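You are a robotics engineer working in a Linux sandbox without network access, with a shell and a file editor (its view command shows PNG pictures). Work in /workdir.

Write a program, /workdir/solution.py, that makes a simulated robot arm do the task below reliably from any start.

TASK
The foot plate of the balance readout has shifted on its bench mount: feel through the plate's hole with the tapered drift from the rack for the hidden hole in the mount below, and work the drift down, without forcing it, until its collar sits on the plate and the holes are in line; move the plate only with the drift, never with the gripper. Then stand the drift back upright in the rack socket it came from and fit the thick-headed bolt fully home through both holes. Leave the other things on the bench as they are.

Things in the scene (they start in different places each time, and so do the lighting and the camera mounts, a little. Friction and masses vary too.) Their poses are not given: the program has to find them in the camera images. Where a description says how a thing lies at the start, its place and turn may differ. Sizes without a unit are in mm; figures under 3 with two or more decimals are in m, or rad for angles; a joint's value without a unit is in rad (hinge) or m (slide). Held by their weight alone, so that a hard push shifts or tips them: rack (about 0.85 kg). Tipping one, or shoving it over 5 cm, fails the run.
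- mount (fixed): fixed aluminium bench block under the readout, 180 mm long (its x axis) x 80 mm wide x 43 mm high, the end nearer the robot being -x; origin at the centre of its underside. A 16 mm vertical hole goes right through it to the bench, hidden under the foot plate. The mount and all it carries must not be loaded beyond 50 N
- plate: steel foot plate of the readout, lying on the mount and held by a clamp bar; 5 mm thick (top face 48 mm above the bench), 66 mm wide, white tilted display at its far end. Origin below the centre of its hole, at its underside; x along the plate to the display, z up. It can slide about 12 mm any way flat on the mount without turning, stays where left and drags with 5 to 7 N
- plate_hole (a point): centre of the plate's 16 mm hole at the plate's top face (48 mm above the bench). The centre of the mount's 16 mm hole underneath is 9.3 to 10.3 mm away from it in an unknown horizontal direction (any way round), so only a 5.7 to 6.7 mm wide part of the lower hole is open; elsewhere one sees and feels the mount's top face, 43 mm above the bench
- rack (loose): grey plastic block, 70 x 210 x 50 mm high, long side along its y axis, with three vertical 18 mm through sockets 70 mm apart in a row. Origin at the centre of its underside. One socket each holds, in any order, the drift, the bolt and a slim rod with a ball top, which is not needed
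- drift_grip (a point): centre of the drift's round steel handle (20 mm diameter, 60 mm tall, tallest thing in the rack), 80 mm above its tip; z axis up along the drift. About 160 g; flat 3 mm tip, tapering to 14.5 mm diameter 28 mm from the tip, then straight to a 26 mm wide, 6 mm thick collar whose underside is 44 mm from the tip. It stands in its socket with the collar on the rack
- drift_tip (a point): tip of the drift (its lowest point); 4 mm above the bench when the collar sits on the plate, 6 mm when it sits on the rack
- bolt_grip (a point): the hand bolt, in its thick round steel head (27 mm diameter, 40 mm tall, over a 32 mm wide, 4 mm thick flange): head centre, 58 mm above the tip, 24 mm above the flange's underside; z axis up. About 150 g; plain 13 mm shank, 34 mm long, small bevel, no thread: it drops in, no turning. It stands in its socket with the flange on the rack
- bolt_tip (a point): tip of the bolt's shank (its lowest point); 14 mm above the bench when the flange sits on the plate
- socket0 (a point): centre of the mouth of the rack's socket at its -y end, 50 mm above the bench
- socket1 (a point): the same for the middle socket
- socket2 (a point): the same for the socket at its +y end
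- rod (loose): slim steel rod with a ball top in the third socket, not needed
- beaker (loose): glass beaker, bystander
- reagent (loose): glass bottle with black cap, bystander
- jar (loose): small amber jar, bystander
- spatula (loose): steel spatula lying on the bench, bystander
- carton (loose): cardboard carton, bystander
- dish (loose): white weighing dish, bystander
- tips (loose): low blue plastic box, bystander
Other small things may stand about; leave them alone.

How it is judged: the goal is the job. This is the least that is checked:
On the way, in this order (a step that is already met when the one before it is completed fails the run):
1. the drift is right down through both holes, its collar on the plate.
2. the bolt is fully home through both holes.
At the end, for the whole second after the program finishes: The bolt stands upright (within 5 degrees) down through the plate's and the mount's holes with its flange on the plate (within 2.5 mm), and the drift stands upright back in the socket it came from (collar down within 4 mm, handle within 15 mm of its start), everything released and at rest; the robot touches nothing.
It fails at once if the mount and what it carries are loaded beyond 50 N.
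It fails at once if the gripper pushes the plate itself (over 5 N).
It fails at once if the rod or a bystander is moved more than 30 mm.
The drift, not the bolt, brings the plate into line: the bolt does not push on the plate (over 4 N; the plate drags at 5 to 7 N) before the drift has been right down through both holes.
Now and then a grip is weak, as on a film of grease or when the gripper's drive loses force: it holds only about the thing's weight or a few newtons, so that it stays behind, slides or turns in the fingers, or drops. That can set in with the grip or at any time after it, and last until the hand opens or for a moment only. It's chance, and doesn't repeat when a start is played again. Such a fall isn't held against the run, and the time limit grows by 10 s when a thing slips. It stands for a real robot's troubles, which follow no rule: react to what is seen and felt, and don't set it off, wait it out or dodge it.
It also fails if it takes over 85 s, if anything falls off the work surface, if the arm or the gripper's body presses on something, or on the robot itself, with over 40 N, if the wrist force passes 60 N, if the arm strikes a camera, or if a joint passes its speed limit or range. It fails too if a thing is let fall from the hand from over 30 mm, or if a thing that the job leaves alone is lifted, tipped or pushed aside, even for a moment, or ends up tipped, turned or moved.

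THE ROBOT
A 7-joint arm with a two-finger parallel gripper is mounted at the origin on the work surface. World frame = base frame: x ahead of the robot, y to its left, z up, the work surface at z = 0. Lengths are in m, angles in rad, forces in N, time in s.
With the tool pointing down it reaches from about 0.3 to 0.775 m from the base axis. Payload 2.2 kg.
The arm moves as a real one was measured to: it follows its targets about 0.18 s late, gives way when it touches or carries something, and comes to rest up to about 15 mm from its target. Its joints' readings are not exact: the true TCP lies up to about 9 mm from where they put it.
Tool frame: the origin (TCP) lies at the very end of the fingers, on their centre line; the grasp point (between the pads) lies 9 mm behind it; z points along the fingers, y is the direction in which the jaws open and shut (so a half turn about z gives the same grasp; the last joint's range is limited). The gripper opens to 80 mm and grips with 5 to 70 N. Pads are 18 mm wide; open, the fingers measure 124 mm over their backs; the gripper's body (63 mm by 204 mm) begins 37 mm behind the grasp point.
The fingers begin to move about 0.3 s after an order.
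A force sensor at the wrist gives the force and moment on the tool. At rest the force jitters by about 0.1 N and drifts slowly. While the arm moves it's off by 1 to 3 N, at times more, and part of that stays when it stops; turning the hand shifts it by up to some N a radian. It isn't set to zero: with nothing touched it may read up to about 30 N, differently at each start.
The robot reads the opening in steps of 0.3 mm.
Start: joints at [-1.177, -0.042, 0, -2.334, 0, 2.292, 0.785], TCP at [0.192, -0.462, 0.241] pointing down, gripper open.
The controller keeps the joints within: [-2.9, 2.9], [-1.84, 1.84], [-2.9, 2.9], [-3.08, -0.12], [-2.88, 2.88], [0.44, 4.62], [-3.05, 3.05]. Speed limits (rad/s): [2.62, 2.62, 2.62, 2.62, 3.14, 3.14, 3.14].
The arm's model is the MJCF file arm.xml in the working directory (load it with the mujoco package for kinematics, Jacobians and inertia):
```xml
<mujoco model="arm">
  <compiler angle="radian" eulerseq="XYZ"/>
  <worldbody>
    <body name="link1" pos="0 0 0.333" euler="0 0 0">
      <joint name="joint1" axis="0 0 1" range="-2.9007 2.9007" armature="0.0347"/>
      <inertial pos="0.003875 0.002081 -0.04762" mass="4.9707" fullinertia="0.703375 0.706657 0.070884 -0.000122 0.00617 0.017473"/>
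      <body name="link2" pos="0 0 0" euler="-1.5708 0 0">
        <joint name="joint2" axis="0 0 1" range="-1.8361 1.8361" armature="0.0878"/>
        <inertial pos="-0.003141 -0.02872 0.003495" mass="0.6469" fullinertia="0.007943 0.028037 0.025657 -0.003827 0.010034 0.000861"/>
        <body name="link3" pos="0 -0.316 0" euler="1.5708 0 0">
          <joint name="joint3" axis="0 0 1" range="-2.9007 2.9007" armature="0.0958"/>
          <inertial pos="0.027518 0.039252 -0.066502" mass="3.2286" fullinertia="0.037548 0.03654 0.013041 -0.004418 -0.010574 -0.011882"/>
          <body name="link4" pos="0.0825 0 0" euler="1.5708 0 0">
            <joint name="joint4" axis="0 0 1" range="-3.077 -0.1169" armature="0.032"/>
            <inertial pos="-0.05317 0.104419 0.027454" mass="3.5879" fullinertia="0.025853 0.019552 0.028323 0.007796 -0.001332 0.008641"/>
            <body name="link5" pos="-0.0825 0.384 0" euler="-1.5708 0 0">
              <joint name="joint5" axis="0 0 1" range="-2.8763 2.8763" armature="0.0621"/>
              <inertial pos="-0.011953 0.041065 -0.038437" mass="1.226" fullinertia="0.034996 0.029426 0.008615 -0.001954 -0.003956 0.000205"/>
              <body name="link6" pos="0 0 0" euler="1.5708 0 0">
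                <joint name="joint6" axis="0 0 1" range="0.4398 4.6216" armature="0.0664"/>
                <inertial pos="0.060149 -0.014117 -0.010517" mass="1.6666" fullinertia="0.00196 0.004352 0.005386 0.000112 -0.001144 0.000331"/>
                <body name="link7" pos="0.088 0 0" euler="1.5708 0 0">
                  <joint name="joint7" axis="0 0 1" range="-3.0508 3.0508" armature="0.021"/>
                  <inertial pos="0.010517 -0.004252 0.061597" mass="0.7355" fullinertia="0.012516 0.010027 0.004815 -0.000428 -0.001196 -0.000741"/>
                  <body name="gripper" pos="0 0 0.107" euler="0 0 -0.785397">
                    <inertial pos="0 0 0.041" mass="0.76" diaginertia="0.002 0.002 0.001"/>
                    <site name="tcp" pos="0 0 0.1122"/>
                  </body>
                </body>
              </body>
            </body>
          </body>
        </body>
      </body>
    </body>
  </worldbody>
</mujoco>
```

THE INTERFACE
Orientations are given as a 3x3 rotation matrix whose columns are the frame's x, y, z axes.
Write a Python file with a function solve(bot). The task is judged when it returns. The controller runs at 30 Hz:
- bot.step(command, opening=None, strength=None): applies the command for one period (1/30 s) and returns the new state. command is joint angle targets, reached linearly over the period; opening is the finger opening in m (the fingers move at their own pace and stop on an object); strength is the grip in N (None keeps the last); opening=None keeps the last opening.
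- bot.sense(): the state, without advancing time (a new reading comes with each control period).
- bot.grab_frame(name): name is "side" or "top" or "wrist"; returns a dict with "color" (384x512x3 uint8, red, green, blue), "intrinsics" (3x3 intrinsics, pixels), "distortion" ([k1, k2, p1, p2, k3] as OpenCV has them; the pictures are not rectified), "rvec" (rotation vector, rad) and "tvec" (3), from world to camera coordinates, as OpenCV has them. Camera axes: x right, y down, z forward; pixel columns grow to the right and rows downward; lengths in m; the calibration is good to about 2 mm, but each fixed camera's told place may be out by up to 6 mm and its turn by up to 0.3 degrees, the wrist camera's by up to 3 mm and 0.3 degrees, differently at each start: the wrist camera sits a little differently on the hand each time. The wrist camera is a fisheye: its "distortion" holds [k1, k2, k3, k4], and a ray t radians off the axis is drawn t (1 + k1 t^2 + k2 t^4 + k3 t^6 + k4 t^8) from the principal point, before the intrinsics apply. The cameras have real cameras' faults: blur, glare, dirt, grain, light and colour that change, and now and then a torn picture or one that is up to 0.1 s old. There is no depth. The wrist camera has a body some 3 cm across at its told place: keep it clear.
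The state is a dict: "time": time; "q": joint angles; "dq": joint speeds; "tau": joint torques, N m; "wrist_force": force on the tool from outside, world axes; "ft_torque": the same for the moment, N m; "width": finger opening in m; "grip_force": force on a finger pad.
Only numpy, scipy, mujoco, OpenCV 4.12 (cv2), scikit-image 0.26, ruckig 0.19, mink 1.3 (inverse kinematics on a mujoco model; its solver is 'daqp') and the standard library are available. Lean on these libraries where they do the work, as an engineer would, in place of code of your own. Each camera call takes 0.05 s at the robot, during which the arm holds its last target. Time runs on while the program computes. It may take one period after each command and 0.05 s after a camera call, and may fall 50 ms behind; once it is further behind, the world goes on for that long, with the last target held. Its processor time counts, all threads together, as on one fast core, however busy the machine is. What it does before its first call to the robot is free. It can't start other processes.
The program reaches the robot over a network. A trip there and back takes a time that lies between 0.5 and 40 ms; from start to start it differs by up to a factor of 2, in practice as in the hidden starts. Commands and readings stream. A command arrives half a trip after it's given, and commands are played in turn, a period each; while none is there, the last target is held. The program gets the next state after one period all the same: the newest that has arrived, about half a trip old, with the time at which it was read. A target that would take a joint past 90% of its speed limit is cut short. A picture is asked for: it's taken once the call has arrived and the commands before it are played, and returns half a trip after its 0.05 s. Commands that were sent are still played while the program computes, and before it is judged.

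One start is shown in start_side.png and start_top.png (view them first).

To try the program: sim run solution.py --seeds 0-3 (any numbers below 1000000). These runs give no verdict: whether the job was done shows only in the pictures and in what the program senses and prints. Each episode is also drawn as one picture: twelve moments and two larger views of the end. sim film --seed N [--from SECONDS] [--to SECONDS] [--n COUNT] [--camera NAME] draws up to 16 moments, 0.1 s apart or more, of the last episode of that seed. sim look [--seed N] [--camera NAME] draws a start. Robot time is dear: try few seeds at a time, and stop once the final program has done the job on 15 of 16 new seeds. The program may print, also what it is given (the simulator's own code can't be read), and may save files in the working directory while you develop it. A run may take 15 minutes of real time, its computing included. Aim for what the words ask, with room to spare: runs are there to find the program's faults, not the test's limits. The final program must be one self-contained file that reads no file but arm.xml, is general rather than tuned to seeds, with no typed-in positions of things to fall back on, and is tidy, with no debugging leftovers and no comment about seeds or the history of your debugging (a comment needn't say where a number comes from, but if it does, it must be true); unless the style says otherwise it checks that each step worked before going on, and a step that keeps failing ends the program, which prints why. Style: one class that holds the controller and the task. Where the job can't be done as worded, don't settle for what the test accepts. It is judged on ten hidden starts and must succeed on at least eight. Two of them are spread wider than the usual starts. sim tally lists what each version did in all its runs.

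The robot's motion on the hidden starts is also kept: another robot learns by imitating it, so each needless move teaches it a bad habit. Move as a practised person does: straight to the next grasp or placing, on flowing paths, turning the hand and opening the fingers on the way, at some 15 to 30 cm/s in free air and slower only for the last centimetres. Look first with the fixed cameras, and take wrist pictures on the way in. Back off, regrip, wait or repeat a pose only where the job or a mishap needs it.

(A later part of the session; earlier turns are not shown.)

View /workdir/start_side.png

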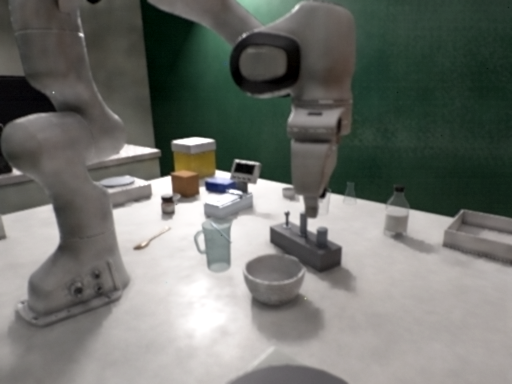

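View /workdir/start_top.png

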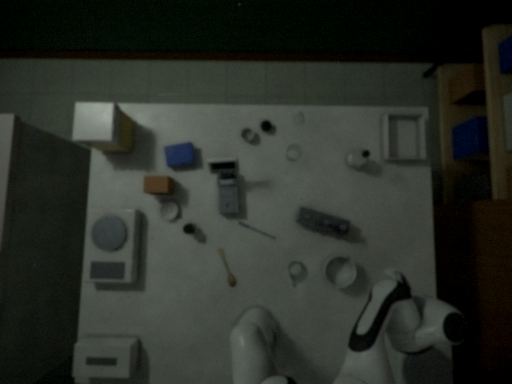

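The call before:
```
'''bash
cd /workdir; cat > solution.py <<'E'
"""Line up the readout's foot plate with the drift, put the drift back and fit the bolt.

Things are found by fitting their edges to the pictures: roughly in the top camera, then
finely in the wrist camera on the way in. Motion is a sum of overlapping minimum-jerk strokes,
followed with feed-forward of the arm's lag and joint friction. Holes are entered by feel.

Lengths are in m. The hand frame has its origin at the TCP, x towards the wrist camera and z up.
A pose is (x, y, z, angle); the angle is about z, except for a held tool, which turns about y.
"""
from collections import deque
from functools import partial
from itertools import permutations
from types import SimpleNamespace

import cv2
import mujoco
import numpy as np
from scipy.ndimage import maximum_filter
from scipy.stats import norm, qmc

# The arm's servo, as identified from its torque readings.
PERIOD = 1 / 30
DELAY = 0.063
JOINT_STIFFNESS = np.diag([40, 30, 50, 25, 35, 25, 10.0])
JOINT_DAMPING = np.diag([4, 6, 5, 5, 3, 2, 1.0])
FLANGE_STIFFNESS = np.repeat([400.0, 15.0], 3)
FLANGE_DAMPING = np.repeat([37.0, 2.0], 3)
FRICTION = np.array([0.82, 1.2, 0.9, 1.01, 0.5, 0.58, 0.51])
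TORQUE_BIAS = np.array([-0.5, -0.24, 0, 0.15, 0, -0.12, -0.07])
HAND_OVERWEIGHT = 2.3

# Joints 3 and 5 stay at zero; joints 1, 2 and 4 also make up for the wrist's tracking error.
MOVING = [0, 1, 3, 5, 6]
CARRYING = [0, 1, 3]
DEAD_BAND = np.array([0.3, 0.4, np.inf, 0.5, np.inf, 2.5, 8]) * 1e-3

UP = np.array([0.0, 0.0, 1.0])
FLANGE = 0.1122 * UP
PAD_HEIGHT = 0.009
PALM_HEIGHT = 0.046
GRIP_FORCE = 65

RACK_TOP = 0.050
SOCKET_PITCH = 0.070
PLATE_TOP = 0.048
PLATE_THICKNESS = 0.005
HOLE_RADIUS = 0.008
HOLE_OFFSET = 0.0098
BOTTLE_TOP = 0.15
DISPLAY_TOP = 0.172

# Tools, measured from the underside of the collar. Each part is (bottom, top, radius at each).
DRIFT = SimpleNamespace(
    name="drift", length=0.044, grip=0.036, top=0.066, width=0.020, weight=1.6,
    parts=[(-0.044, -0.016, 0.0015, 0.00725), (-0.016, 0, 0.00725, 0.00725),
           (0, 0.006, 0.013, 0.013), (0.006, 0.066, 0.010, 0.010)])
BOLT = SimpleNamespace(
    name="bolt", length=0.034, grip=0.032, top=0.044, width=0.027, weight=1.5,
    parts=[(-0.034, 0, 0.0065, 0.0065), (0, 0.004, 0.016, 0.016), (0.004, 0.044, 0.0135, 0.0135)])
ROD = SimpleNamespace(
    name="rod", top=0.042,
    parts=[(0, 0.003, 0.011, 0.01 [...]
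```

View /tmp/w.png

```text
0 True 0.79 [ 0.633  -0.187   0.049   0.2873] [ 0.5754  0.043   0.048  -0.3673] [-3.2581 -0.9969 -0.1239] 0.24 [[0.8, -0.03], [0.66, -0.44], [0.71, -0.03]]
1 True 0.79 [ 0.6041 -0.2676  0.0493  0.0594] [0.6249 0.136  0.0481 0.3312] [-3.3605  2.07   -0.4996] 0.33 [[0.68, -0.4], [0.39, 0.28], [0.78, -0.02], [0.71, 0.16]]
2 True 0.81 [ 0.4821 -0.2184  0.0472  0.266 ] [ 0.6182  0.0864  0.0479 -0.3254] [-3.9773 -0.2645 -0.853 ] 0.16 [[0.65, -0.42], [0.38, 0.24], [0.7, 0.02], [0.76, 0.06], [0.75, 0.02]]
3 True 0.74 [ 0.5557 -0.3432  0.0509  0.1412] [0.5551 0.0977 0.048  0.0412] [-1.5374 -0.0764 -0.1396] 0.35 [[0.8, -0.03], [0.66, -0.37], [0.45, 0.32], [0.66, 0.07]]
4 True 0.94 [ 0.498  -0.3297  0.0495  0.2899] [ 0.6363  0.0406  0.048  -0.3318] [-1.2932 -0.1498 -3.1954] 0.4 [[0.7, -0.43], [0.2, -0.52], [0.76, -0.03], [0.71, -0.02]]
5 True 0.7 [ 0.4512 -0.4144  0.0507  0.0845] [ 0.5505  0.2093  0.048  -0.1815] [-0.1157 -0.4883 -2.4119] 0.31 [[0.72, -0.41], [0.79, -0.03], [0.41, 0.28], [0.77, 0.06]]
6 True 0.82 [ 0.6103 -0.3123  0.0502 -0.4062] [ 0.6343 -0.0236  0.0479 -0.1314] [-2.0763 -0.9618  0.6779] 0.21 [[0.73, -0.42], [0.4, 0.3], [0.52, 0.33]]
7 True 0.8 [ 0.458  -0.324   0.0498  0.0341] [ 0.5528  0.2328  0.0479 -0.2079] [-1.8102  0.8201 -0.4024] 0.35 [[0.68, -0.43], [0.79, -0.03], [0.21, -0.54], [0.39, 0.28], [0.69, 0.18], [0.71, 0.22]]
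8 True 0.77 [ 0.5135 -0.2663  0.0504 -0.2244] [0.5224 0.0859 0.048  0.1519] [-2.3753  1.2232 -0.6841] 0.27 [[0.8, -0.03], [0.67, -0.44], [0.68, 0.08], [0.66, 0.13], [0.63, 0.07], [0.41, 0.27]]
9 True 0.75 [ 0.5187 -0.3035  0.0496  0.2334] [0.4767 0.163  0.0481 0.1845] [-2.0295 -1.1909 -0.2222] 0.44 [[0.8, -0.02], [0.66, -0.4], [0.42, 0.31], [0.35, 0.21]]
10 True 0.94 [ 0.6259 -0.235   0.0493  0.2208] [ 0.4904  0.0637  0.048  -0.2698] [-3.8515  1.8077 -2.2716] 0.21 [[0.8, -0.02], [0.67, -0.41], [0.62, 0.01], [0.41, 0.27], [0.64, 0.04], [0.48, 0.16]]
11 True 0.78 [ 0.3856 -0.3281  0.0518 -0.4429] [ 0.5108  0.2054  0.048  -0.3324] [-4.2028 -0.5127 -1.4638] 0.33 [[0.71, -0.41], [0.79, -0.03]]
[-0.0025  0.0001 -0.001 ] [0.0012 0.0011 0.0011]
```

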